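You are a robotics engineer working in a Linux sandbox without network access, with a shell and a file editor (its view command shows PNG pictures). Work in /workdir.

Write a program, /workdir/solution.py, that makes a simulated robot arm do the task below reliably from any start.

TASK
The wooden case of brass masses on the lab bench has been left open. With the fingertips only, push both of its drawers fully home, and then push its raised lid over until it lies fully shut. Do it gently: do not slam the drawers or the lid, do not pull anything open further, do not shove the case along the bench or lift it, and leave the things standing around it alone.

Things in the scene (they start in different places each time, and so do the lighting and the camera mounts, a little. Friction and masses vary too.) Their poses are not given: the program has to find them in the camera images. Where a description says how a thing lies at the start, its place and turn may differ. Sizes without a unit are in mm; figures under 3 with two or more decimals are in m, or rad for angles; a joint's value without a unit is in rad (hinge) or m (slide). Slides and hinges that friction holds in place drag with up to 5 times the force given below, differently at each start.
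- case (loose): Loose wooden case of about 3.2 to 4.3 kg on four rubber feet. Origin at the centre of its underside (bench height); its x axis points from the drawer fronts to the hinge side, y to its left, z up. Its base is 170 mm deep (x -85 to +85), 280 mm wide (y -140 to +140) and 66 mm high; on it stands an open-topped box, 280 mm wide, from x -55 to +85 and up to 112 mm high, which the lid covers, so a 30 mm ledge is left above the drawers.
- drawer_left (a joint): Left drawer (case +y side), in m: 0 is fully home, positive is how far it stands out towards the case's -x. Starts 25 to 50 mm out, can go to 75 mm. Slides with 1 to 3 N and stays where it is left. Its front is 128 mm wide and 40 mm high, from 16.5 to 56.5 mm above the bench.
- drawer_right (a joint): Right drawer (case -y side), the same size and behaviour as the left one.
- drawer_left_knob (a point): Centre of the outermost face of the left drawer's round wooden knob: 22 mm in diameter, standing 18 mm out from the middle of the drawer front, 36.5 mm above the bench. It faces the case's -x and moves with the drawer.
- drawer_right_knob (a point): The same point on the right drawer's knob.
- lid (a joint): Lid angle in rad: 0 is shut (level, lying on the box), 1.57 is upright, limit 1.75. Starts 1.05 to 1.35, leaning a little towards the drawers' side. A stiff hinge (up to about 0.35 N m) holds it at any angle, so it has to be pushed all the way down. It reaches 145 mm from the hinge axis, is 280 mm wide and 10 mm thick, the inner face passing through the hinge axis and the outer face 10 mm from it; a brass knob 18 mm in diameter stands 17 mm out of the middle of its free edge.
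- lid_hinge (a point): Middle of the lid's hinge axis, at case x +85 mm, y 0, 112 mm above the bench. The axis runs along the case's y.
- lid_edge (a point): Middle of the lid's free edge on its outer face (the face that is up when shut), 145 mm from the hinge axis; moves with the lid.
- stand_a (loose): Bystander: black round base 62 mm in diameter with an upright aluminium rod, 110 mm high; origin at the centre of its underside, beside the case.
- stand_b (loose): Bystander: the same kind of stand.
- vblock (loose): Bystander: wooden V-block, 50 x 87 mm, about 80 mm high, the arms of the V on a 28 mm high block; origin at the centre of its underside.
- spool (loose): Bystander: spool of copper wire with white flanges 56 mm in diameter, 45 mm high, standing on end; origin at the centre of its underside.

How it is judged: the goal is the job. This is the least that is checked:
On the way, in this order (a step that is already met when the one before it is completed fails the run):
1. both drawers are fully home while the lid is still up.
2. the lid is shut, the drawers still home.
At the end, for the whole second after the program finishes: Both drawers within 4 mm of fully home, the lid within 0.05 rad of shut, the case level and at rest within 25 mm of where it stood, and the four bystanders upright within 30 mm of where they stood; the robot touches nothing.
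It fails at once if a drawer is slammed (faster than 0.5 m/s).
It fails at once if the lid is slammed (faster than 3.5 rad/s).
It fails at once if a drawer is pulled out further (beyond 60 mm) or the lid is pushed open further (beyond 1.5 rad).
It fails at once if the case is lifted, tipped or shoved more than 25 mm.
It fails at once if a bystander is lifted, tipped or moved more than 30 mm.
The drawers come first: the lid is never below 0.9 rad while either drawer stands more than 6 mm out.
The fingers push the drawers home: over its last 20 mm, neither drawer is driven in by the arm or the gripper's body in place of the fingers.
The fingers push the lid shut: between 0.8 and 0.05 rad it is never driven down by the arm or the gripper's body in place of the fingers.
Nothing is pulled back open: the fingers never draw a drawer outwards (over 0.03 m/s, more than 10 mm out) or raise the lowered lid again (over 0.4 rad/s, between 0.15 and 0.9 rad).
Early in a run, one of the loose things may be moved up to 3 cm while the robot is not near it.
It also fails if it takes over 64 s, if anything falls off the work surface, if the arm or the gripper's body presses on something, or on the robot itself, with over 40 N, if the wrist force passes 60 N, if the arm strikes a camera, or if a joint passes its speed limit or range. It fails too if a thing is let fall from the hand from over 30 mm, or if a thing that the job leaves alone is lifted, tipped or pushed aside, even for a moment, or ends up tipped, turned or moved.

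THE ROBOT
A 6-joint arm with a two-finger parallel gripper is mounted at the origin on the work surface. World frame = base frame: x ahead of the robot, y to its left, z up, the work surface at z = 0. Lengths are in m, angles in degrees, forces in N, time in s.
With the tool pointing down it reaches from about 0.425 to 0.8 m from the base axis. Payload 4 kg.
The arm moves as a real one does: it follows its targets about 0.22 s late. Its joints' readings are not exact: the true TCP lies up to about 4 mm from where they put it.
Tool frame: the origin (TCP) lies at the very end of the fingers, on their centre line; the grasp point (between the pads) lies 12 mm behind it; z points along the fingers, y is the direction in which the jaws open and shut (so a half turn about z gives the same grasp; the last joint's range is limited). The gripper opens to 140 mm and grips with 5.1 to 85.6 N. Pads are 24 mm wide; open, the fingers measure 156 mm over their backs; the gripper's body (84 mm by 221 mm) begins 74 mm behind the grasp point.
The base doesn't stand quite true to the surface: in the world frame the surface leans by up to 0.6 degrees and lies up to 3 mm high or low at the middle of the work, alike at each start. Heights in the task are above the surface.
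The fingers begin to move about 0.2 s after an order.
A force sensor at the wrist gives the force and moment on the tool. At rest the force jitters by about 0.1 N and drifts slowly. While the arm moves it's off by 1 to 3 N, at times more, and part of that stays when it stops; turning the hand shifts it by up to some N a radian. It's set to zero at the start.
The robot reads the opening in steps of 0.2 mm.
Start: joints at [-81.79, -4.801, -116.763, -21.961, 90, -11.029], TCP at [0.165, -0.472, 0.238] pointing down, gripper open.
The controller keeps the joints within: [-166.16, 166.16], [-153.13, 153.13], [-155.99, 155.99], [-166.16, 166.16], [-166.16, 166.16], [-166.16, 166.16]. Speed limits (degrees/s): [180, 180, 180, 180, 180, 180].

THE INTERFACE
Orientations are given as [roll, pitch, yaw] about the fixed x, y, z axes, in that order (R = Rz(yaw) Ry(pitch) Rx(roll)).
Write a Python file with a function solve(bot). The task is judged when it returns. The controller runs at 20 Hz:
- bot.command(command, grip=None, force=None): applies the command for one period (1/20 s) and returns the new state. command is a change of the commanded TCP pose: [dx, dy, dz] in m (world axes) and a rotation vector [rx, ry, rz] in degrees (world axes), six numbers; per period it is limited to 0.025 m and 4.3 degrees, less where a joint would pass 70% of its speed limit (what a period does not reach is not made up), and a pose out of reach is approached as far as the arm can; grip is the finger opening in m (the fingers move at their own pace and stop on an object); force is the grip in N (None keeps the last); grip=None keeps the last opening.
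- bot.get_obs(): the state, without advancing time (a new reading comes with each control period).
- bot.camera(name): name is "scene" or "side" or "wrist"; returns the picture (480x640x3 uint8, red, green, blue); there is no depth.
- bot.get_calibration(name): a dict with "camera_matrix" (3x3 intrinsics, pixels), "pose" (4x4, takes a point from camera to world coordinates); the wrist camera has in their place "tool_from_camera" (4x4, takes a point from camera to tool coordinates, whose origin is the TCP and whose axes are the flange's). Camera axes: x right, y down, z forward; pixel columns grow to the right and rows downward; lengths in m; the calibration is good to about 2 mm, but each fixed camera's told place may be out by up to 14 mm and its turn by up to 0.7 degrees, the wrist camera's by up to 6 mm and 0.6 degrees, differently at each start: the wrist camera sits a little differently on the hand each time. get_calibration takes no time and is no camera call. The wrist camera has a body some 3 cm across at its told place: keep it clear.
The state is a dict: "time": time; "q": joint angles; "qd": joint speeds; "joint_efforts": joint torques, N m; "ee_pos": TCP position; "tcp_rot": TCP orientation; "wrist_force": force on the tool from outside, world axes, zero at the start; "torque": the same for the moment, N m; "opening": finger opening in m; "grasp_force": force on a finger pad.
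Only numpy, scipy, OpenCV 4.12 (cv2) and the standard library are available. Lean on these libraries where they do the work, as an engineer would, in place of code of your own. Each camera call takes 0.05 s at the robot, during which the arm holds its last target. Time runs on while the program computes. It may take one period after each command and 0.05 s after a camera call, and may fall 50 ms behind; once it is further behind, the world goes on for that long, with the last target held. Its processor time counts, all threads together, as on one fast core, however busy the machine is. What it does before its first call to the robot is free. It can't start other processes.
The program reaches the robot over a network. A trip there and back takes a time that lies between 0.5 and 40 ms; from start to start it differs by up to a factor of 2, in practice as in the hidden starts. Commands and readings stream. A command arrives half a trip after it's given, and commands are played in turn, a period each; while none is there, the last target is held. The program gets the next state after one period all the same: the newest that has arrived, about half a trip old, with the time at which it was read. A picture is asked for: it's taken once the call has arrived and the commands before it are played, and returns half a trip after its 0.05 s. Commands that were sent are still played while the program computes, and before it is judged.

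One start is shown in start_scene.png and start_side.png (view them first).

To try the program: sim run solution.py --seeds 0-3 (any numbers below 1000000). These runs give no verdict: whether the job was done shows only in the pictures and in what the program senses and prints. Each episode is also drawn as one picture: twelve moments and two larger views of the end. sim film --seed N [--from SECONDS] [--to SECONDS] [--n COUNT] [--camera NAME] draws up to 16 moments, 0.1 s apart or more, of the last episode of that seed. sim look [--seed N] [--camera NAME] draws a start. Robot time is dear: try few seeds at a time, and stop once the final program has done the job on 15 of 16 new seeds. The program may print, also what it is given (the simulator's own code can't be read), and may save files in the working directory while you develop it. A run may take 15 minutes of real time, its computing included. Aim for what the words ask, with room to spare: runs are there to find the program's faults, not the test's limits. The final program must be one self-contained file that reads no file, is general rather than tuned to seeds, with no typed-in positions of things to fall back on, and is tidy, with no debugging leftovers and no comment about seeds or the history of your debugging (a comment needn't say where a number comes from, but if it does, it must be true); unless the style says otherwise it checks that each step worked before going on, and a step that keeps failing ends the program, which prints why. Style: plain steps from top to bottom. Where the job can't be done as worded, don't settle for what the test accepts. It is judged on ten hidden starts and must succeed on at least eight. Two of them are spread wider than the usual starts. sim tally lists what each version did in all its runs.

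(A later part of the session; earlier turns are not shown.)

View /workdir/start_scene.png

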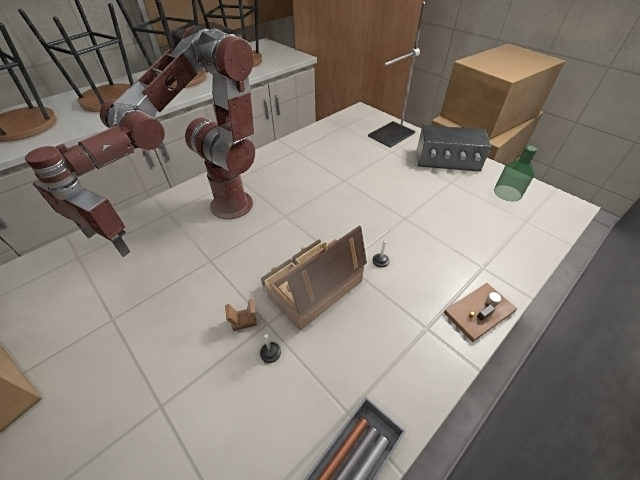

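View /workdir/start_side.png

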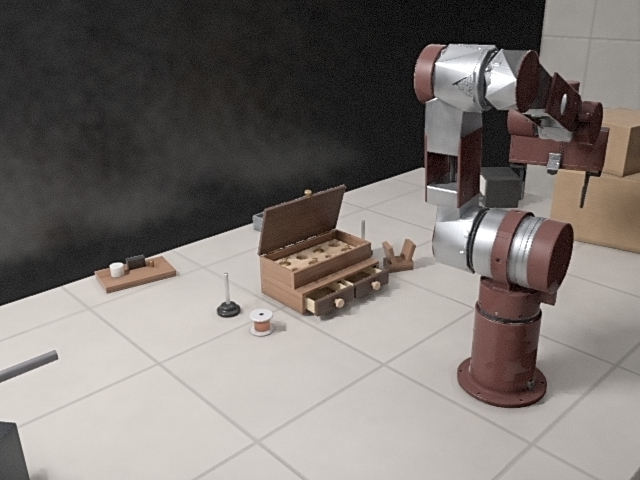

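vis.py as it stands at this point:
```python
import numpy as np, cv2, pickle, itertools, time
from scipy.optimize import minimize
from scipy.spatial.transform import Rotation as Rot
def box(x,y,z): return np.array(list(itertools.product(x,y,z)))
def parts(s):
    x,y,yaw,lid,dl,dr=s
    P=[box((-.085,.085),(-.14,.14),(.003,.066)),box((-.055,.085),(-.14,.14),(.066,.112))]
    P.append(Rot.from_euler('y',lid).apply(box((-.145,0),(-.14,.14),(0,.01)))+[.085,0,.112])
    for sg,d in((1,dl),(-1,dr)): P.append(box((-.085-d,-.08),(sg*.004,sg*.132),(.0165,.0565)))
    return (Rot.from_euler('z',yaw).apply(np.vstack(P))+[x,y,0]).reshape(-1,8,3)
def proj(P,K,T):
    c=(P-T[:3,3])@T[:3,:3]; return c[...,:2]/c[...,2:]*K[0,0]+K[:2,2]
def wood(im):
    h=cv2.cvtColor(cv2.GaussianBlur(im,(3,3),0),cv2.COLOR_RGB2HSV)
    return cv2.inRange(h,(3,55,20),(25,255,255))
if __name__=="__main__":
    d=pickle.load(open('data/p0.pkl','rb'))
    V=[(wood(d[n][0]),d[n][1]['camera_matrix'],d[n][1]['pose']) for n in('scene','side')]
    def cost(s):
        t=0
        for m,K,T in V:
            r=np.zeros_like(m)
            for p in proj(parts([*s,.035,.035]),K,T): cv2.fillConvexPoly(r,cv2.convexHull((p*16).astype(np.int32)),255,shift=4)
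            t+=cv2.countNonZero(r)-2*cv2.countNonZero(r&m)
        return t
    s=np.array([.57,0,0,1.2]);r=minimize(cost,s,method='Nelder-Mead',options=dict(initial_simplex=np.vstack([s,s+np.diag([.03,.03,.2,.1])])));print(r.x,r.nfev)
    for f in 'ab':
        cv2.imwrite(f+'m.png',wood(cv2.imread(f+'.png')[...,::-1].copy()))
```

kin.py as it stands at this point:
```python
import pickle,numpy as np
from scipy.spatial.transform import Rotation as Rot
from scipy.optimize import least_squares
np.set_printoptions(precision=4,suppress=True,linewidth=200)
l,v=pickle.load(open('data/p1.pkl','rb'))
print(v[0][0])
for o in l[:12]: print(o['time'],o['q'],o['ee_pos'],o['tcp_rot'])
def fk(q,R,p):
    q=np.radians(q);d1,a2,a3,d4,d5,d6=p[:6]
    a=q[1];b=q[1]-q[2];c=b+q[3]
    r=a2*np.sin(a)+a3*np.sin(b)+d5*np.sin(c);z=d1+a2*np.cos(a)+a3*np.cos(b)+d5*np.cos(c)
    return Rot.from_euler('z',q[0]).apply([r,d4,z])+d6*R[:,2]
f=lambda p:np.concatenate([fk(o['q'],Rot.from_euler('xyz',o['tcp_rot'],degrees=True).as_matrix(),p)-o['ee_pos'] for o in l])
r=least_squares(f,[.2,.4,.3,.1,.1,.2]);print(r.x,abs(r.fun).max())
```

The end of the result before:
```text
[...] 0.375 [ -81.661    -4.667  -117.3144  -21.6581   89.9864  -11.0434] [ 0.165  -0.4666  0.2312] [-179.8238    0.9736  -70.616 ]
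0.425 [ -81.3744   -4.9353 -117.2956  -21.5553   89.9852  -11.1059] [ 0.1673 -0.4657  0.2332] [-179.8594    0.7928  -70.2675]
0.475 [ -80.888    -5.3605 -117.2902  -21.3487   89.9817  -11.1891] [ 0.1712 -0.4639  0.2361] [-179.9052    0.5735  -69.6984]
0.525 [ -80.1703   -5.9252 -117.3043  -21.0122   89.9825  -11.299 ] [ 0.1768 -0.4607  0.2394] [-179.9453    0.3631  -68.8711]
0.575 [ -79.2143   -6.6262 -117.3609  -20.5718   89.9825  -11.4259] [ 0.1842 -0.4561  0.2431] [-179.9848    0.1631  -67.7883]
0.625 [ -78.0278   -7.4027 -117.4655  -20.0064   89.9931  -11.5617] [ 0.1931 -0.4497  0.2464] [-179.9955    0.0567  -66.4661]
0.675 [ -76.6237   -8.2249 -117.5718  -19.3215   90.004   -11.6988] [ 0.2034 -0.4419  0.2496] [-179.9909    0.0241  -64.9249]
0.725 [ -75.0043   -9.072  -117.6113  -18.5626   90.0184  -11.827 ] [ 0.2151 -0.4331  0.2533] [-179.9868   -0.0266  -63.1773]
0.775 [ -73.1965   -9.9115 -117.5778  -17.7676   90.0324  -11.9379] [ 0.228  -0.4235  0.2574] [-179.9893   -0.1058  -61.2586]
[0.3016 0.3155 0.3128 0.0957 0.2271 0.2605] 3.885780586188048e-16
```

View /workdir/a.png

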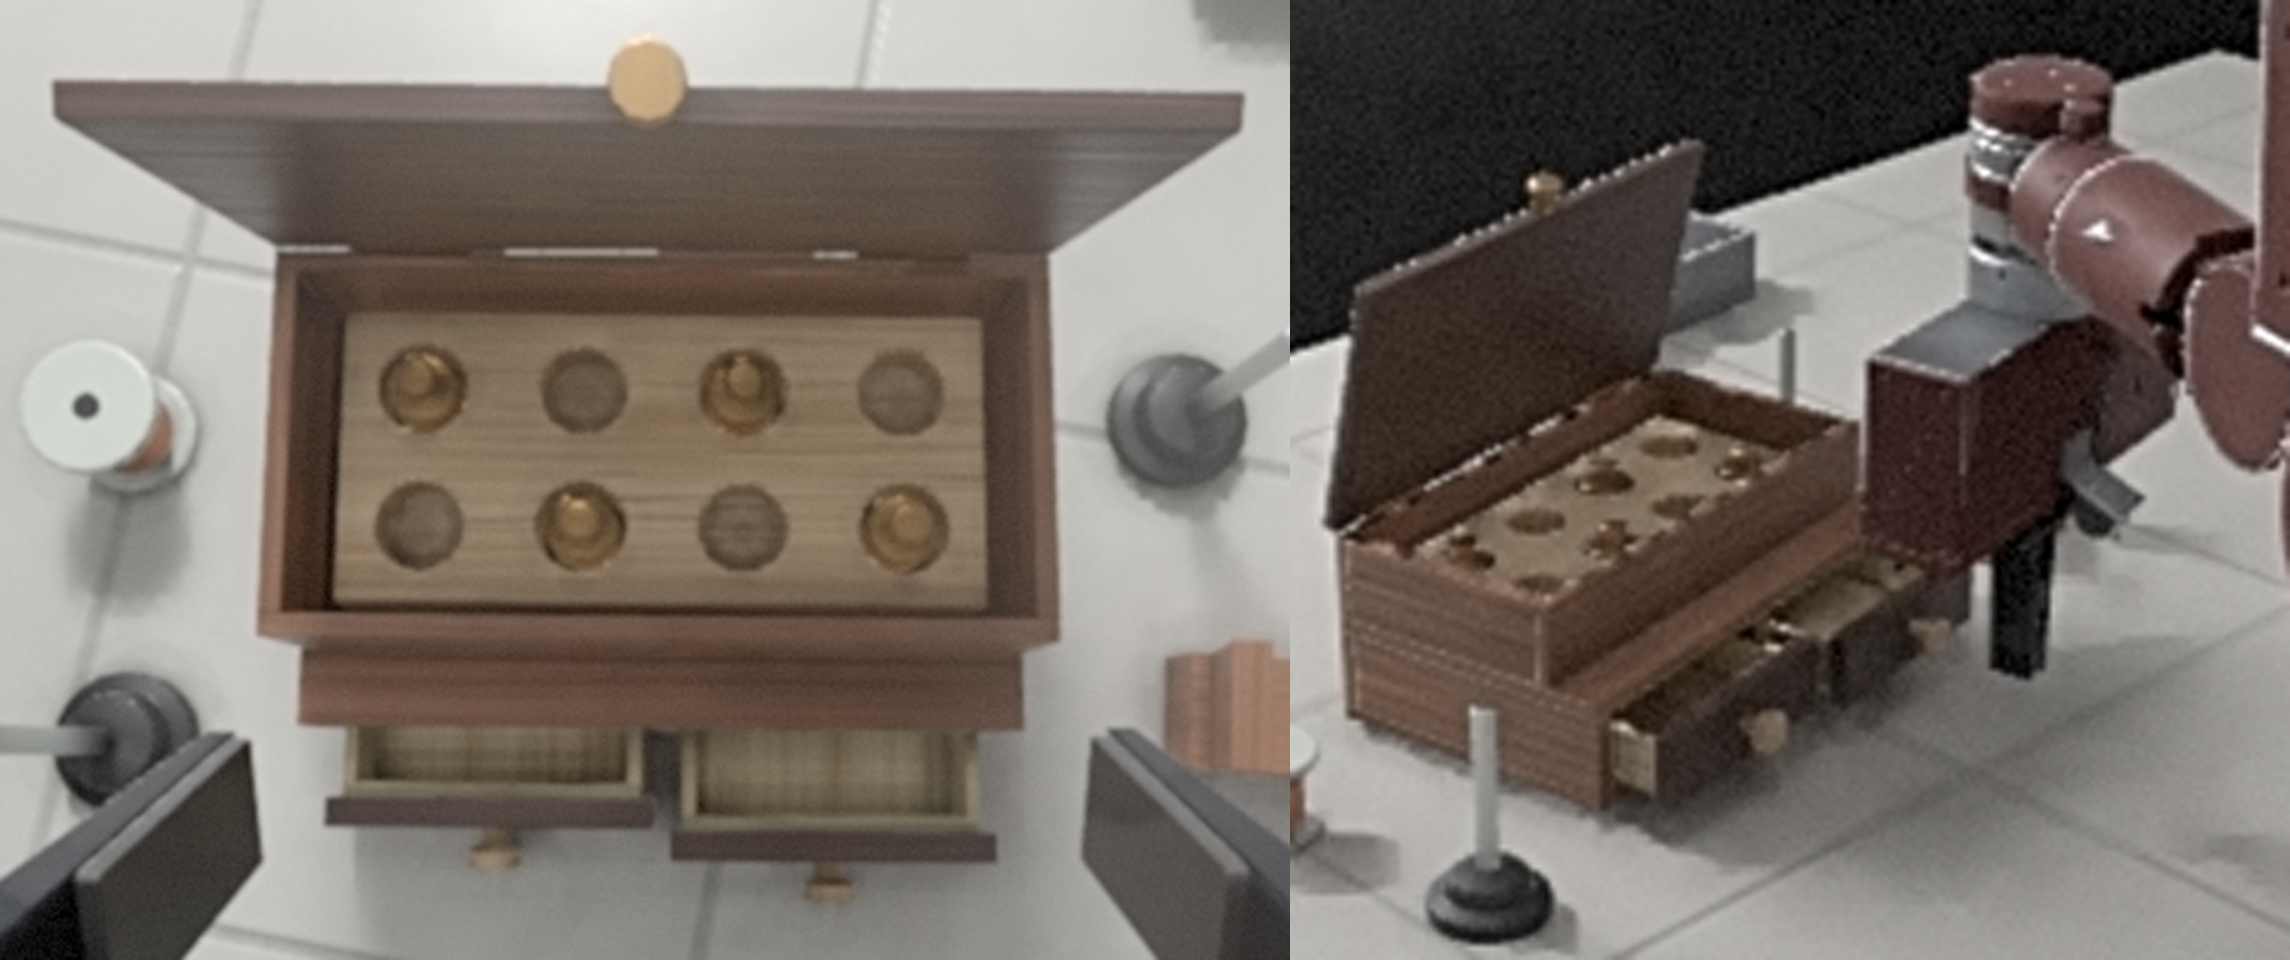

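```bash
cd /workdir; cat > solution.py <<'E'
"""Push both drawers of the case home, then push its lid shut, with the fingertips.

The case is found by fitting a model made of boxes to the pictures. Each push ends
on the rise in force at the stop and is then checked with the wrist camera.
Lengths are in m, angles in rad, forces in N.
"""
import itertools
from collections import namedtuple

import cv2
import numpy as np
from scipy.optimize import least_squares, minimize
from scipy.spatial.transform import Rotation

cv2.setNumThreads(1)

# The case, in its own frame.
HINGE = np.array([0.085, 0.0, 0.112])
LID_LENGTH, LID_THICKNESS, LID_KNOB = 0.145, 0.010, 0.017
FRONT_X, FRONT_THICKNESS = -0.095, 0.010     # a drawer's front when home
KNOB_LENGTH = 0.018
DRAWER_Y = {"left": 0.068, "right": -0.068}

# The robot.
PERIOD = 0.05
FINGER_HALF_WIDTH = 0.012
OPEN, DRAWER_GRIP, LID_GRIP = 0.14, 0.006, 0.04
INNER_REACH = 0.41          # nearer the base than this the hand leans, to spare the elbow
HAND_LENGTH = 0.26

# The pushes.
PUSH_HEIGHT, HOVER_HEIGHT = 0.031, 0.11
LID_RADIUS = 0.124          # from the hinge to where the fingertips press
STOP_RISE = 4.0             # force above the drag that marks a stop
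MAX_PUSH = 24.0
DRAWER_TOLERANCE, LID_TOLERANCE = 0.0025, 0.035
TRIES = 3

# z, roll and pitch take up the lean of the bench and the errors of the camera mount.
Case = namedtuple("Case", "x y yaw lid left right z roll pitch", defaults=(0.0, 0.0, 0.0))
View = namedtuple("View", "image matrix pose clear")


class StepFailed(Exception):
    """A step did not work and the program has to end."""


# ---------------------------------------------------------------- the model

CORNERS = np.array(list(itertools.product((0, 1), repeat=3)))
EDGES = [(a, b) for a, b in itertools.combinations(CORNERS, 2) if abs(a - b).sum() == 1]


def case_boxes(case):
    """The case's parts, each as (rotation, origin, low corner, high corner)."""
    turn = Rotation.from_euler("xyz", [case.roll, case.pitch, case.yaw]).as_matrix()
    origin = np.array([case.x, case.y, case.z])
    lid_turn = turn @ Rotation.from_euler("y", case.lid).as_matrix()
    boxes = [(turn, origin, (-0.085, -0.14, 0.004), (0.085, 0.14, 0.066)),
             (turn, origin, (-0.055, -0.14, 0.066), (0.085, 0.14, 0.112)),
             (lid_turn, origin + turn @ HINGE, (-LID_LENGTH, -0.14, 0), (0, 0.14, LID_THICKNESS))]
    for side, y in DRAWER_Y.items():
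        face = FRONT_X - getattr(case, side)
        back = face + FRONT_THICKNESS
        boxes.append((turn, origin, (face, y - 0.064, 0.0165), (back, y + 0.064, 0.0565)))
        boxes.append((turn, origin, (back, y - 0.059, 0.018), (0.0, y + 0.059, 0.052)))
    return [(r, o, np.array(low), np.array(high)) for r, o, low, high in boxes]


def box_points(box, fractions):
    turn, origin, low, high = box
    return (low + fractions * (high - low)) @ turn.T + origin


def edge_fractions(box, spacing=0.005):
    """Evenly spaced places along a box's edges, as fractions of its size."""
    size = box[3] - box[2]
    rows = []
    for a, b in EDGES:
        count = max(int((b - a) @ size / spacing), 1)
        rows.append(a + np.outer((np.arange(count) + 0.5) / count, b - a))
    return np.vstack(rows), np.vstack([np.tile(b - a, (len(r), 1)) for r, (a, b) in zip(rows, EDGES)])


def in_sight(points, eye, boxes):
    """Which points no box hides from the eye."""
    seen = np.ones(len(points), bool)
    for turn, origin, low, high in boxes:
        start, ray = (eye - origin) @ turn, (points - eye) @ turn + 1e-12
        cuts = np.stack([low + 2e-4 - start, high - 2e-4 - start])[:, None] / ray
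        enter, leave = cuts.min(0).max(1), cuts.max(0).min(1)
        seen &= (enter > leave) | (enter > 1)
    return seen


def to_world(case, point):
    return Rotation.from_euler("z", case.yaw).apply(point) + [case.x, case.y, 0.0]


# ---------------------------------------------------------------- vision

def project(points, view):
    local = (points - view.pose[:3, 3]) @ view.pose[:3, :3]
    return (local @ view.matrix.T)[..., :2] / np.maximum(local[..., 2:], 0.01)


def sample(image, pixels):
    return cv2.remap(image, pixels.astype(np.float32), None, cv2.INTER_LINEAR)


def silhouette(boxes, view):
    mask = np.zeros(view.image.shape[:2], np.uint8)
    for box in boxes:
        pixels = np.round(project(box_points(box, CORNERS), view) * 16).astype(np.int32)
        cv2.fillConvexPoly(mask, cv2.convexHull(pixels), 255, shift=4)
    return mask


def wood_mask(view):
    """Pixels clearly warmer in colour than the pale bench."""
    smooth = cv2.GaussianBlur(view.image, (5, 5), 0).astype(np.float32) + 10
    warmth = np.log(smooth[..., 0] / smooth[..., 2])
    blue = smooth[..., 2] * (view.clear > 0)
    bench = np.median(warmth[blue >= np.percentile(blue, 80)])
    return np.uint8(255) * (warmth > bench + 0.14) & view.clear


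def fit_silhouette(case, views, masks):
    """Place, turn and lid angle that cover the most wood; also the share covered that is wood."""
    def areas(values):
        boxes = case_boxes(Case(*values, *case[4:]))
        drawn = [silhouette(boxes, view) & view.clear for view in views]
        return (sum(cv2.countNonZero(d & m) for d, m in zip(drawn, masks)),
                sum(cv2.countNonZero(d) for d in drawn))

    def cost(values):
        wood, whole = areas(values)
        return whole - 2 * wood + 2000 * (values[3] - case.lid) ** 2

    simplex = np.array(case[:4]) + np.vstack([np.zeros(4), np.diag([0.02, 0.02, 0.1, 0.1])])
    best = minimize(cost, simplex[0], method="Nelder-Mead",
                    options={"initial_simplex": simplex, "xatol": 2e-3, "fatol": 30, "maxfev": 250}).x
    wood, whole = areas(best)
    return Case(*best, *case[4:]), wood / max(whole, 1)


def fit_edges(case, view, reach, outline_only):
    """Draw the model's edges to those within `reach` pixels; also the share that then match."""
    boxes = case_boxes(case)
    places = [edge_fractions(box) for box in boxes]

    def edge_points(parts, slide=0.0):
        return np.vstack([box_points(box, at + slide * along) for box, (at, along) in zip(parts, places)])

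    points = edge_points(boxes)
    pixels = project(points, view)
    normals = (project(edge_points(boxes, 0.01), view) - pixels) @ [[0, 1], [-1, 0]]
    normals /= np.linalg.norm(normals, axis=1, keepdims=True) + 1e-12
    cover = sample(silhouette(boxes, view), pixels[:, None] + normals[:, None] * [[-3], [3]]) > 127
    outline = cover[:, 0] != cover[:, 1]
    normals[cover[:, 1]] *= -1
    steps = np.arange(-reach - 1, reach + 1.1, 0.25)
    lines = pixels[:, None] + normals[:, None] * steps[:, None]
    used = in_sight(points, view.pose[:3, 3], boxes) & (sample(view.clear, lines).min(1) == 255)
    if outline_only:
        used &= outline

    # Across the outline the blue rises from wood to bench; inside it any change of colour counts.
    colours = sample(np.log(cv2.GaussianBlur(view.image.astype(np.float32), (0, 0), 0.8) + 40), lines)
    change = colours[:, 8:] - colours[:, :-8]
    strength = np.where(outline[:, None], change[..., 2], abs(change).max(2))
    offsets = steps[4:-4][strength.argmax(1)]
    found = used & (strength.max(1) > 0.06) & (abs(offsets) < reach)
    targets = pixels + normals * offsets[:, None]

    def misses(values):
        return ((project(edge_points(case_boxes(Case(*values))), view) - targets) * normals).sum(1)

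    expected = np.array(Case(*case[:6]))
    leeway = np.array([0.02, 0.02, 0.1, 0.1, 0.02, 0.02, 0.002, 0.004, 0.004])
    best = least_squares(lambda v: np.r_[misses(v)[found], (v - expected) / leeway], np.array(case),
                         loss="cauchy", f_scale=reach / 4, x_scale=leeway, max_nfev=8).x
    matched = found & outline & (abs(misses(best)) < 2)
    return Case(*best), matched.sum() / max((used & outline).sum(), 30)


def fixed_view(bot, name):
    image, calibration = bot.camera(name), bot.get_calibration(name)
    return View(image, np.array(calibration["camera_matrix"]), np.array(calibration["pose"]),
                np.full(image.shape[:2], 255, np.uint8))


def wrist_view(bot):
    """The wrist camera's picture, with the gripper marked as not clear."""
    image, calibration, state = bot.camera("wrist"), bot.get_calibration("wrist"), bot.get_obs()
    tool = np.eye(4)
    tool[:3, :3] = Rotation.from_euler("xyz", state["tcp_rot"], degrees=True).as_matrix()
    tool[:3, 3] = state["ee_pos"]
    view = View(image, np.array(calibration["camera_matrix"]), tool @ calibration["tool_from_camera"], None)
    parts = [((-0.05, -0.13, -0.09), (0.05, 0.13, -0.075))]
    for y in (-state["opening"] / 2 - 0.005, state["opening"] / 2 + 0.005):
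        parts.append(((-0.019, y - 0.012, -0.08), (0.019, y + 0.012, 0.003)))
    boxes = [(tool[:3, :3], tool[:3, 3], np.array(low), np.array(high)) for low, high in parts]
    return view._replace(clear=~silhouette(boxes, view))


def find_case(bot):
    """A rough pose from the fixed cameras, starting at the largest wooden thing within reach."""
    for _ in range(TRIES):
        views = [fixed_view(bot, name) for name in ("scene", "side")]
        masks = [wood_mask(view) for view in views]
        x, y = np.meshgrid(np.arange(0.3, 0.9, 0.01), np.arange(-0.5, 0.5, 0.01))
        grid = np.dstack([x, y, np.full_like(x, 0.06)])
        wood = np.minimum(*[sample(mask, project(grid, view)) for mask, view in zip(masks, views)])
        peak = cv2.GaussianBlur(wood.astype(np.float32), (0, 0), 6, borderType=cv2.BORDER_CONSTANT).argmax()
        fits = [fit_silhouette(Case(x.flat[peak], y.flat[peak], yaw, 1.2, 0.0375, 0.0375), views, masks)
                for yaw in (-0.6, 0.0, 0.6)]
        case, share = max(fits, key=lambda fit: fit[1])
        if share > 0.6:
            return case
    raise StepFailed("the fixed cameras do not show the case")


def measure_case(bot, case):
    """Refine the pose, the lid angle and the drawers in the wrist camera's picture."""
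    for _ in range(TRIES):
        view = wrist_view(bot)
        case, _ = fit_silhouette(case, [view], [wood_mask(view)])
        for reach in (20, 12, 6, 3, 3):
            case, share = fit_edges(case, view, reach, outline_only=reach > 3)
        if share > 0.6:
            print(f"case at ({case.x:.4f}, {case.y:.4f}), turn {case.yaw:.3f}, lid {case.lid:.3f}, drawers "
                  f"{case.left * 1000:.1f} and {case.right * 1000:.1f} mm out, {share:.0%} of outline matched")
            return case
    raise StepFailed(f"only {share:.0%} of the case's outline matches the wrist picture")
E
cat > off.py <<'E'
import pickle,sys,time,cv2,numpy as np
import solution as S
np.set_printoptions(precision=4,suppress=True,linewidth=200)
class B:
    def __init__(s,v): s.o,s.d=v
    def camera(s,n): return s.d[n][0]
    def get_calibration(s,n): return s.d[n][1]
    def get_obs(s): return s.o
def draw(c,v):
    im=v.image[...,::-1].copy(); im[v.clear==0]//=2
    bx=S.case_boxes(c);P=np.vstack([S.box_points(b,S.edge_fractions(b,.002)[0]) for b in bx])
    for p in S.project(P[S.in_sight(P,v.pose[:3,3],bx)],v):
        x,y=np.round(p).astype(int)
        if 0<=x<640 and 0<=y<480: im[y,x]=(0,255,0)
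    return im
if __name__=="__main__":
    l,V=pickle.load(open('data/p1.pkl','rb'))
    t=time.time();c=S.find_case(B(V[0]));print(np.array(c),time.time()-t)
    ims=[draw(c,S.fixed_view(B(V[0]),'side'))]
    for i in(1,2,3,4,6):
        t=time.time();c=S.measure_case(B(V[i]),c);print(np.array(c),time.time()-t);ims.append(draw(c,S.wrist_view(B(V[i]))))
    cv2.imwrite('a.png',np.vstack([np.hstack(ims[:3]),np.hstack(ims[3:])]))
E
python3 off.py
```

View /workdir/a.png

```text
[0.6062 0.0037 0.2116 1.1889 0.0375 0.0375 0.     0.     0.    ] 0.1331174373626709
case at (0.5967, 0.0117), turn 0.196, lid 1.306, drawers 37.5 and 37.5 mm out, 98% of outline matched
[ 0.5967  0.0117  0.1955  1.3063  0.0375  0.0375 -0.0014 -0.0007  0.0147] 0.2065725326538086
case at (0.6001, 0.0129), turn 0.199, lid 1.372, drawers 37.5 and 37.5 mm out, 99% of outline matched
[ 0.6001  0.0129  0.1988  1.3716  0.0375  0.0375 -0.0005  0.0016 -0.0317] 0.6061656475067139
case at (0.5963, 0.0128), turn 0.199, lid 1.422, drawers 8.7 and 26.6 mm out, 78% of outline matched
[ 0.5963  0.0128  0.1988  1.4224  0.0087  0.0266 -0.0002  0.0005 -0.0056] 0.17542362213134766
Traceback (most recent call last):
  File "/workdir/off.py", line 21, in <module>
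    t=time.time();c=S.measure_case(B(V[i]),c);print(np.array(c),time.time()-t);ims.append(draw(c,S.wrist_view(B(V[i]))))
                    ~~~~~~~~~~~~~~^^^^^^^^^^^
  File "/workdir/solution.py", line 235, in measure_case
    raise StepFailed(f"only {share:.0%} of the case's outline matches the wrist picture")
solution.StepFailed: only 39% of the case's outline matches the wrist picture
```

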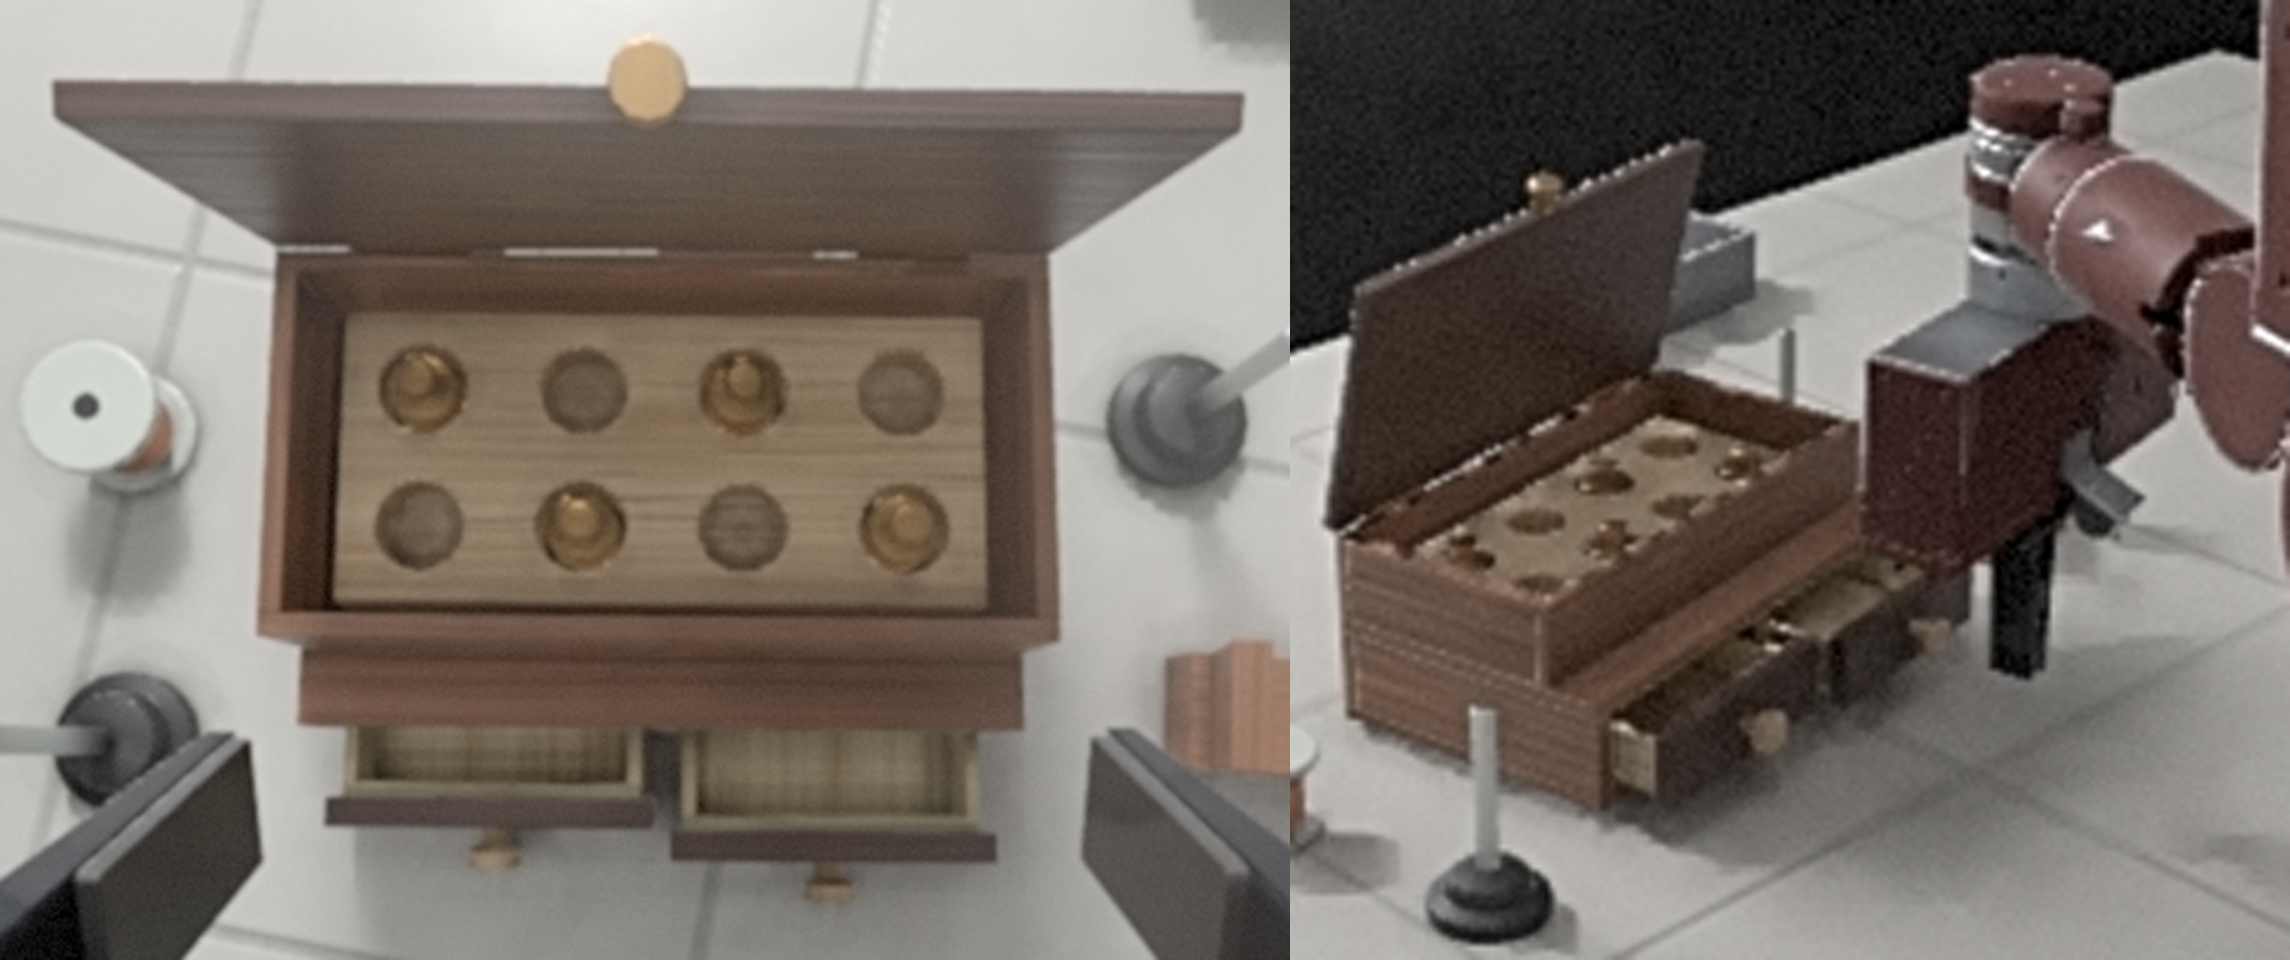

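```bash
cd /workdir; cat > off2.py <<'E'
from off import *
l,V=pickle.load(open('data/p1.pkl','rb'))
c0=S.find_case(B(V[0]));ims=[]
for i in(1,2,3,4):
    v=S.wrist_view(B(V[i]));m=S.wood_mask(v);c,sh=S.fit_silhouette(c0,[v],[m]);print(np.array(c),sh)
    for r in(20,12,6,3,3): c,sh=S.fit_edges(c,v,r,r>3);print('  ',np.array(c),sh)
    ims.append(np.vstack([draw(c,v),cv2.cvtColor(m,8)]))
cv2.imwrite('a.png',np.hstack(ims))
E
python3 off2.py
```

View /workdir/a.png

```text
[0.6231 0.0173 0.2017 1.0801 0.0375 0.0375 0.     0.     0.    ] 0.9300905250452626
   [ 0.5966  0.0113  0.1951  1.3211  0.0375  0.0375 -0.0011  0.      0.0003] 0.7409326424870466
   [ 0.5984  0.0118  0.1986  1.3199  0.0375  0.0375 -0.0027  0.0024 -0.    ] 0.9281437125748503
   [ 0.5979  0.0119  0.1969  1.3143  0.0375  0.0375 -0.0018  0.0011  0.0037] 0.9760479041916168
   [ 0.5969  0.0117  0.196   1.3076  0.0375  0.0375 -0.0014 -0.0003  0.0128] 0.9761904761904762
   [ 0.5967  0.0117  0.1955  1.3063  0.0375  0.0375 -0.0014 -0.0007  0.0147] 0.9760479041916168
[0.6237 0.0183 0.2075 1.5495 0.0375 0.0375 0.     0.     0.    ] 0.9782577883606882
   [ 0.6125  0.0151  0.204   1.5252  0.0375  0.0375  0.0002 -0.003  -0.0006] 0.49504950495049505
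   [ 0.6117  0.0152  0.2006  1.513   0.0375  0.0375 -0.0004 -0.0004 -0.0039] 0.5643564356435643
   [ 0.6124  0.0154  0.2007  1.6291  0.0375  0.0375 -0.0005 -0.0001 -0.0014] 0.6132075471698113
   [ 0.6149  0.0159  0.2015  1.6291  0.0375  0.0375 -0.0005 -0.0001 -0.0012] 0.5728155339805825
   [ 0.6152  0.0159  0.2011  1.6252  0.0375  0.0375 -0.0004 -0.0009  0.0071] 0.5784313725490197
[0.5975 0.0129 0.2002 1.3031 0.0375 0.0375 0.     0.     0.    ] 0.994257354670231
   [ 0.597   0.013   0.1958  1.3031  0.043   0.059  -0.0004 -0.001  -0.0061] 0.7407407407407407
   [ 0.5965  0.0128  0.199   1.3031  0.0394  0.0606 -0.0003  0.0004 -0.0056] 0.8203125
   [ 0.5964  0.0128  0.1987  1.3031  0.0391  0.0604 -0.0001 -0.0004 -0.004 ] 0.8257575757575758
   [ 0.5964  0.0128  0.1989  1.3031  0.0395  0.0605 -0.0002  0.0001 -0.006 ] 0.849624060150376
   [ 0.5963  0.0128  0.1986  1.3031  0.0393  0.0605 -0.0002  0.0001 -0.0059] 0.8345864661654135
[0.5998 0.0135 0.1816 1.2403 0.0375 0.0375 0.     0.     0.    ] 0.962949627754097
   [ 0.5966  0.0142  0.196   1.2403  0.0283  0.0413 -0.      0.0003 -0.0009] 0.46835443037974683
   [ 0.5979  0.0141  0.1982  1.2403  0.0296  0.0419  0.0016  0.006  -0.0197] 0.7212121212121212
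   [ 0.598   0.014   0.1975  1.2403  0.0296  0.0417  0.002   0.0014 -0.0213] 0.6936416184971098
   [0.5958 0.0136 0.198  1.2403 0.0278 0.0399 0.0005 0.0066 0.005 ] 0.6503067484662577
   [0.5958 0.0136 0.1988 1.2403 0.027  0.0396 0.0003 0.0109 0.0056] 0.3869047619047619
```

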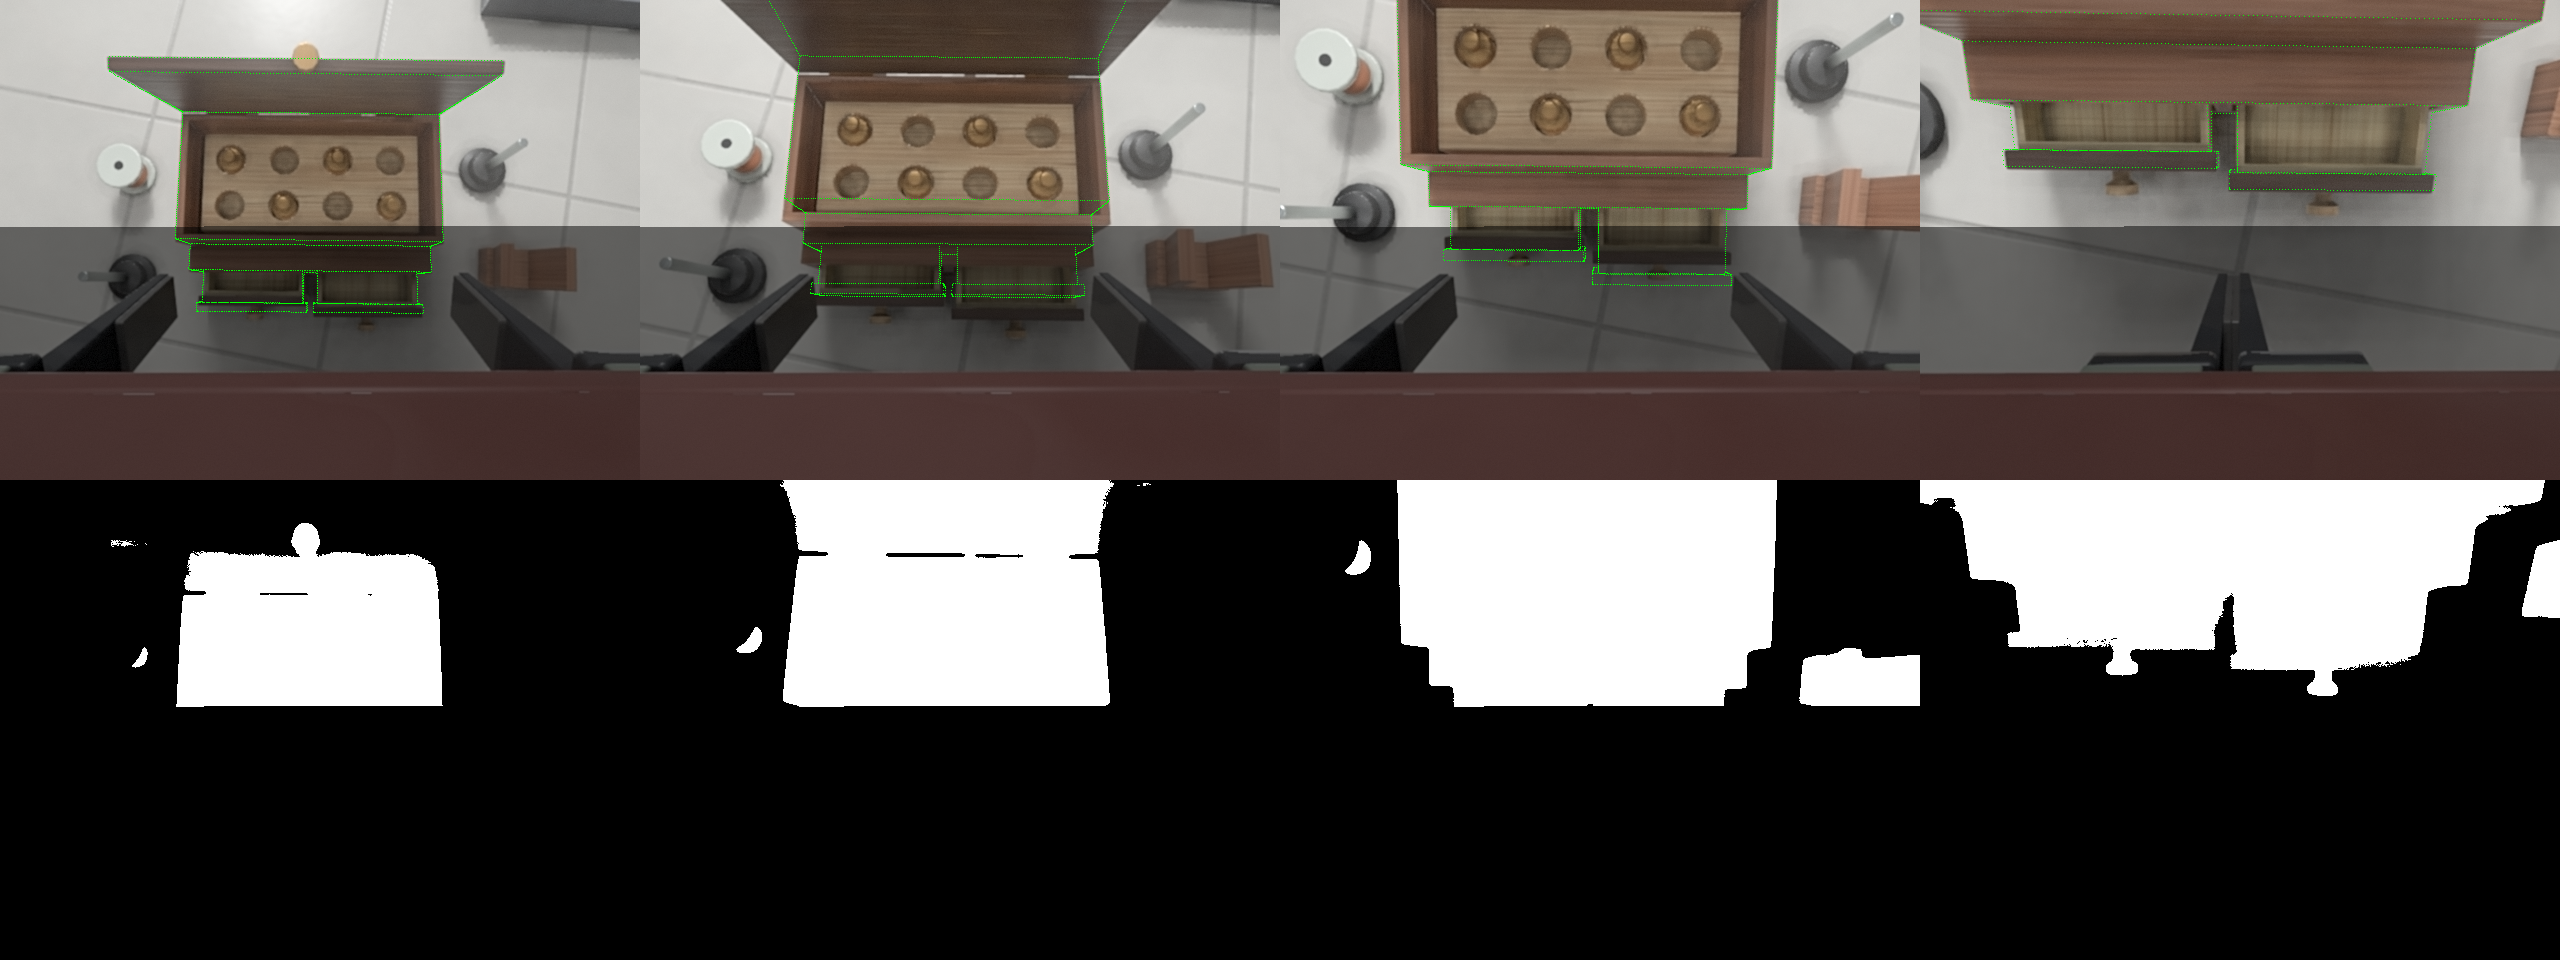

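```bash
cd /workdir; python3 - <<'E'
s=open('solution.py').read()
def rep(a,b):
    global s
    assert a in s,a
    s=s.replace(a,b)
rep("((-0.05, -0.13, -0.09), (0.05, 0.13, -0.075))","((-0.06, -0.13, -0.1), (0.016, 0.13, -0.08))")
rep("y - 0.059, 0.018), (0.0, y + 0.059","y - 0.057, 0.018), (0.0, y + 0.057")
rep('''def wood_mask(view):
    """Pixels clearly warmer in colour than the pale bench."""''','''def wood_mask(view, darker_than=0.0):
    """Pixels clearly warmer in colour than the pale bench, or below that share of its brightness."""''')
rep('''    bench = np.median(warmth[blue >= np.percentile(blue, 80)])
    return np.uint8(255) * (warmth > bench + 0.14) & view.clear''','''    bench = np.percentile(blue, 80)
    wood = (warmth > np.median(warmth[blue >= bench]) + 0.14) | (blue < darker_than * bench)
    return np.uint8(255) * wood & view.clear''')
rep("np.log(cv2.GaussianBlur(view.image.astype(np.float32), (0, 0), 0.8) + 40)","cv2.GaussianBlur(view.image.astype(np.float32), (0, 0), 0.8)")
rep("strength.max(1) > 0.06","strength.max(1) > 10")
rep("0.002, 0.004, 0.004]","0.001, 0.0015, 0.0015]")
rep('''        case, _ = fit_silhouette(case, [view], [wood_mask(view)])
        for reach in (20, 12, 6, 3, 3):
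            case, share = fit_edges(case, view, reach, outline_only=reach > 3)
        if share > 0.6:
''','''        moved, _ = fit_silhouette(guess, [view], [wood_mask(view, darker_than=0.55)])
        fits = []
        for case in (guess, moved):
            for reach in (20, 12, 6, 3):
                case, share = fit_edges(case, view, reach, outline_only=reach > 3)
            fits.append((share, case))
        share, case = max(fits)
        if share > 0.6:
''')
rep("def measure_case(bot, case)","def measure_case(bot, guess)")
s+='''

# ---------------------------------------------------------------- motion

def hand_turn(yaw, lean=0.0):
    """Fingers down and camera towards `yaw`; a positive lean points the fingers that way too."""
    return Rotation.from_euler("xyz", [np.pi, -lean, yaw])


class Arm:
    """Keeps the commanded pose and moves it."""

    def __init__(self, bot):
        self.bot = bot
        self.state = bot.get_obs()
        self.adopt_reading()

    def adopt_reading(self):
        """Take the pose read at rest as the commanded one."""
        self.place = np.array(self.state["ee_pos"])
        self.turn = Rotation.from_euler("xyz", self.state["tcp_rot"], degrees=True)

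    def step(self, place, turn, grip=None):
        change = np.r_[place - self.place, (turn * self.turn.inv()).as_rotvec(degrees=True)]
        self.state = self.bot.command(change, grip=grip)
        self.place, self.turn = place, turn
        return np.array(self.state["wrist_force"])

    def rest(self, seconds=0.45):
        """Hold still; returns the force at the end."""
        return np.mean([self.step(self.place, self.turn) for _ in range(round(seconds / PERIOD))][-3:], axis=0)

    def move(self, place, turn, speed=0.2, grip=None):
        """A smooth straight move through free space, given up if the hand meets something."""
        start, start_turn = self.place, self.turn
        shift, swing = place - start, (turn * start_turn.inv()).as_rotvec()
        seconds = max(np.linalg.norm(shift) / speed, np.linalg.norm(swing) / 0.7, 0.4)
        limit = np.linalg.norm(self.state["wrist_force"]) + 10.0
        shares = (1 - np.cos(np.linspace(0, np.pi, round(seconds / PERIOD) + 1)[1:])) / 2
        poses = [(start + share * shift, Rotation.from_rotvec(share * swing) * start_turn) for share in shares]
        for done, pose in enumerate(poses):
            if np.linalg.norm(self.step(*pose, grip)) > limit:
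                for earlier in poses[done::-1][:10]:
                    self.step(*earlier)
                raise StepFailed(f"the hand met something on its way to {np.round(place, 3)}")

    def push(self, path, start):
        """Follow a path to the stop at its end, and say how far from the end that was felt.

        path(to_go) gives the hand's place and turn and the direction of the push.
        """
        zero = self.rest()
        to_go, drags = start, []
        while to_go > -0.02:
            to_go -= PERIOD * np.interp(to_go, [0.008, 0.03], [0.01, 0.035])
            place, turn, direction = path(to_go)
            force = (zero - self.step(place, turn)) @ direction
            if to_go > 0.006:
                drags.append(force)
            if force > MAX_PUSH or to_go <= 0.006 and force > max(drags[-15:]) + STOP_RISE:
                break
        to_go += (place - self.state["ee_pos"]) @ direction
        print(f"push ended at {force:.1f} N (drag {max(drags[-15:]):.1f} N), "
              f"{to_go * 1000:.1f} mm before the expected stop")
        return to_go


# ---------------------------------------------------------------- the steps

def swing_to_case(arm, case):
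    """Rise and swing round the base, halfway to the case."""
    bearing = (np.arctan2(arm.place[1], arm.place[0]) + np.arctan2(case.y, case.x)) / 2
    radius = np.hypot(*arm.place[:2])
    arm.move(np.array([radius * np.cos(bearing), radius * np.sin(bearing), 0.32]), hand_turn(bearing), 0.25)
    arm.rest()
    arm.adopt_reading()


def look_at_case(arm, case):
    """Measure from high up, with the whole case in the picture."""
    arm.move(to_world(case, [-0.11, 0, 0.32]), hand_turn(case.yaw, 0.33), grip=OPEN)
    arm.rest()
    return measure_case(arm.bot, case)


def drawer_pose(case, x, y, z):
    place = to_world(case, [x, y, z])
    return place, hand_turn(case.yaw, min(np.hypot(*place[:2]) - INNER_REACH, 0.0) / HAND_LENGTH)


def look_at_drawers(arm, case):
    """Measure from close over the drawers, where the lid is out of the picture."""
    arm.move(*drawer_pose(case, -0.15, 0, HOVER_HEIGHT), grip=DRAWER_GRIP)
    arm.rest()
    return measure_case(arm.bot, case)._replace(lid=case.lid)


def push_drawer(arm, case, side):
    """Come down in front of the knob, push it to the stop, back off and rise."""
    home = FRONT_X - KNOB_LENGTH - FINGER_HALF_WIDTH
    inwards = np.array([np.cos(case.yaw), np.sin(case.yaw), 0.0])

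    def pose(out, height=PUSH_HEIGHT):
        return drawer_pose(case, home - out, DRAWER_Y[side], height)

    start = getattr(case, side) + 0.016
    arm.move(*pose(start, 0.08))
    arm.move(*pose(start), speed=0.08)
    end = arm.push(lambda out: (*pose(out), inwards), start)
    arm.move(*pose(end + 0.015))
    arm.move(*pose(end + 0.02, 0.085), speed=0.12)
    return case._replace(**{side: max(end, 0.0)})


def push_lid(arm, case):
    """Pass over the lid, come down behind it, press it round its hinge to the stop, and rise."""
    turn = hand_turn(case.yaw)

    def path(arc):
        swing = Rotation.from_euler("y", arc / LID_RADIUS)
        touch = HINGE + swing.apply([-LID_RADIUS, 0, LID_THICKNESS])
        direction = (Rotation.from_euler("z", case.yaw) * swing).apply([0, 0, -1])
        return to_world(case, touch + [FINGER_HALF_WIDTH, 0, 0]), turn, direction

    start = case.lid * LID_RADIUS + 0.018
    behind = path(start)[0]
    arm.move(np.r_[behind[:2], HINGE[2] + LID_LENGTH + LID_KNOB + 0.03], turn, grip=LID_GRIP)
    arm.move(behind, turn, speed=0.08)
    arm.push(path, start)
    arm.move(arm.place + [0, 0, 0.05], turn, speed=0.1)
    return case._replace(lid=0.0)


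def open_drawers(case):
    return [side for side in DRAWER_Y if getattr(case, side) > DRAWER_TOLERANCE]


def shut_case(bot):
    arm = Arm(bot)

    # 1. Find the case, then measure it from above and from close by.
    case = find_case(bot)
    swing_to_case(arm, case)
    case = look_at_case(arm, case)
    case = look_at_drawers(arm, case)

    # 2. Push the drawers home and see that they are.
    for _ in range(1):
        for side in open_drawers(case):
            case = push_drawer(arm, case, side)
        case = look_at_drawers(arm, case)
        if not open_drawers(case):
            break
    else:
        raise StepFailed(f"drawer not home: {', '.join(open_drawers(case))}")

    # 3. Push the lid shut and see that it is.
    case = look_at_case(arm, case)
    for _ in range(1):
        case = look_at_case(arm, push_lid(arm, case))
        if case.lid < LID_TOLERANCE:
            break
    else:
        raise StepFailed(f"the lid stays {case.lid:.2f} rad open")


def solve(bot):
    try:
        shut_case(bot)
        print("done: both drawers are home and the lid is shut")
    except StepFailed as reason:
        print(f"stopped: {reason}")
'''
open('solution.py','w').write(s)
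E
cat > rec.txt <<'E'

_solve=solve
def solve(bot):
    import pickle
    log=[];pics=[]
    class W:
        def command(s,c,**k):
            o=bot.command(c,**k);log.append((np.array(c),o));return o
        def camera(s,n):
            im=bot.camera(n);pics.append((bot.get_obs(),{n:(im,bot.get_calibration(n))}));return im
        def __getattr__(s,n): return getattr(bot,n)
    try: _solve(W())
    finally:
        f="data/r%d.pkl"%(int(bot.get_calibration('side')['pose'][0][3]*-1e6)%100000)
        pickle.dump((log,pics),open(f,'wb'));print(f)
E
python3 off.py
```

View /workdir/a.png

```text
[0.6058 0.0036 0.2144 1.1771 0.0375 0.0375 0.     0.     0.    ] 0.13855957984924316
case at (0.5959, 0.0114), turn 0.197, lid 1.315, drawers 28.3 and 40.6 mm out, 89% of outline matched
[0.5959 0.0114 0.1975 1.3148 0.0283 0.0406 0.     0.0003 0.0099] 0.29386329650878906
case at (0.5983, 0.0124), turn 0.200, lid 1.366, drawers 30.3 and 41.4 mm out, 82% of outline matched
[ 0.5983  0.0124  0.2002  1.3657  0.0303  0.0414  0.0009  0.0017 -0.0214] 0.3000929355621338
case at (0.5959, 0.0126), turn 0.199, lid 1.399, drawers 27.1 and 38.9 mm out, 71% of outline matched
[ 0.5959  0.0126  0.1988  1.3985  0.0271  0.0389  0.0004 -0.     -0.0012] 0.3040602207183838
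case at (0.5962, 0.0136), turn 0.198, lid 1.469, drawers 28.8 and 40.6 mm out, 71% of outline matched
[ 0.5962  0.0136  0.1976  1.469   0.0288  0.0406  0.0011  0.0044 -0.0002] 0.31056833267211914
case at (0.5948, 0.0121), turn 0.199, lid 1.336, drawers 28.1 and 39.9 mm out, 76% of outline matched
[ 0.5948  0.0121  0.1989  1.3358  0.0281  0.0399 -0.0007  0.0081 -0.    ] 0.29291391372680664
```

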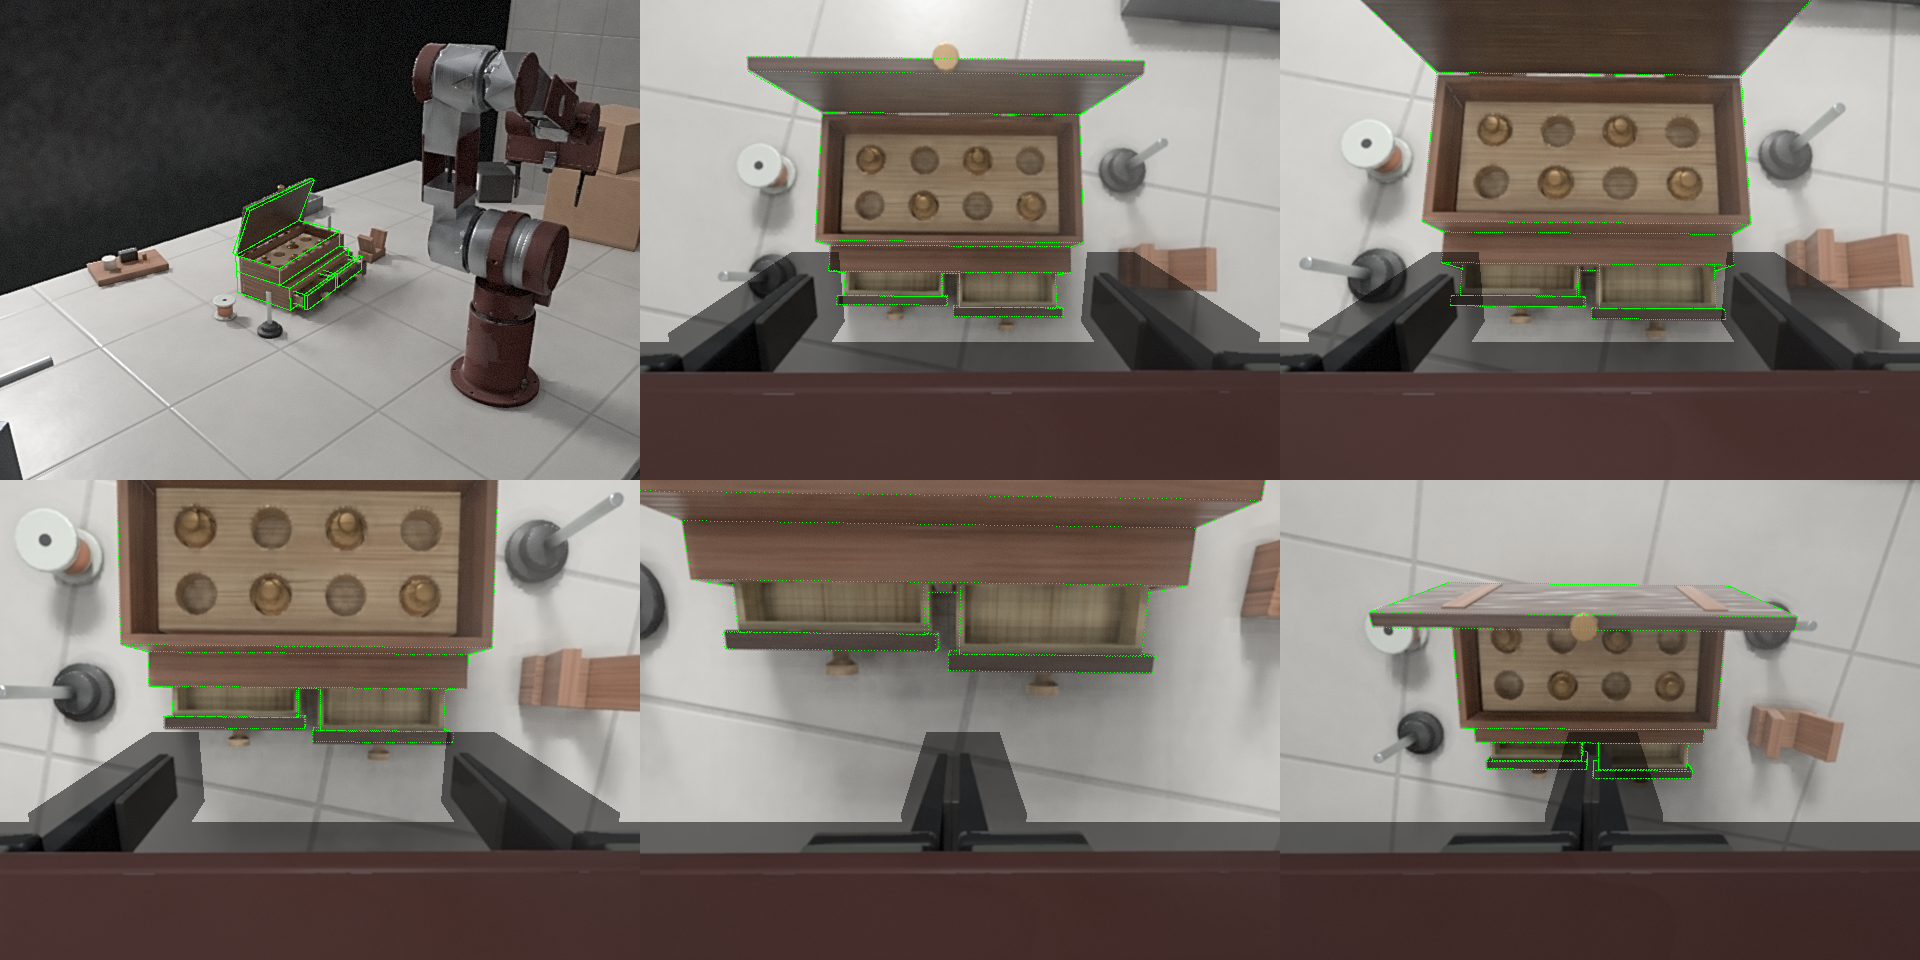

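```bash
cd /workdir; cat solution.py rec.txt > dev.py; sim run dev.py --seeds 1
```

```text
seed 1: ran (19.37 s, 0.78 s of it while the program computed)
  peaks (forces smoothed over 0.04 s; joint_speed as a share of its limit): {'wrist_N': 27.49, 'joint_speed': 0.24}
  printed:
    case at (0.5957, 0.0120), turn 0.198, lid 1.324, drawers 28.9 and 40.2 mm out, 88% of outline matched
    case at (0.5958, 0.0131), turn 0.198, lid 1.347, drawers 28.6 and 40.8 mm out, 80% of outline matched
    push ended at 12.0 N (drag 6.1 N), -12.0 mm before the expected stop
    push ended at 11.2 N (drag 3.4 N), -10.7 mm before the expected stop
    stopped: the hand met something on its way to [ 0.482 -0.079  0.031]
    data/r29722.pkl
seed 1 drawn, picture: /workdir/pics/film_3_1.png
1 run
```

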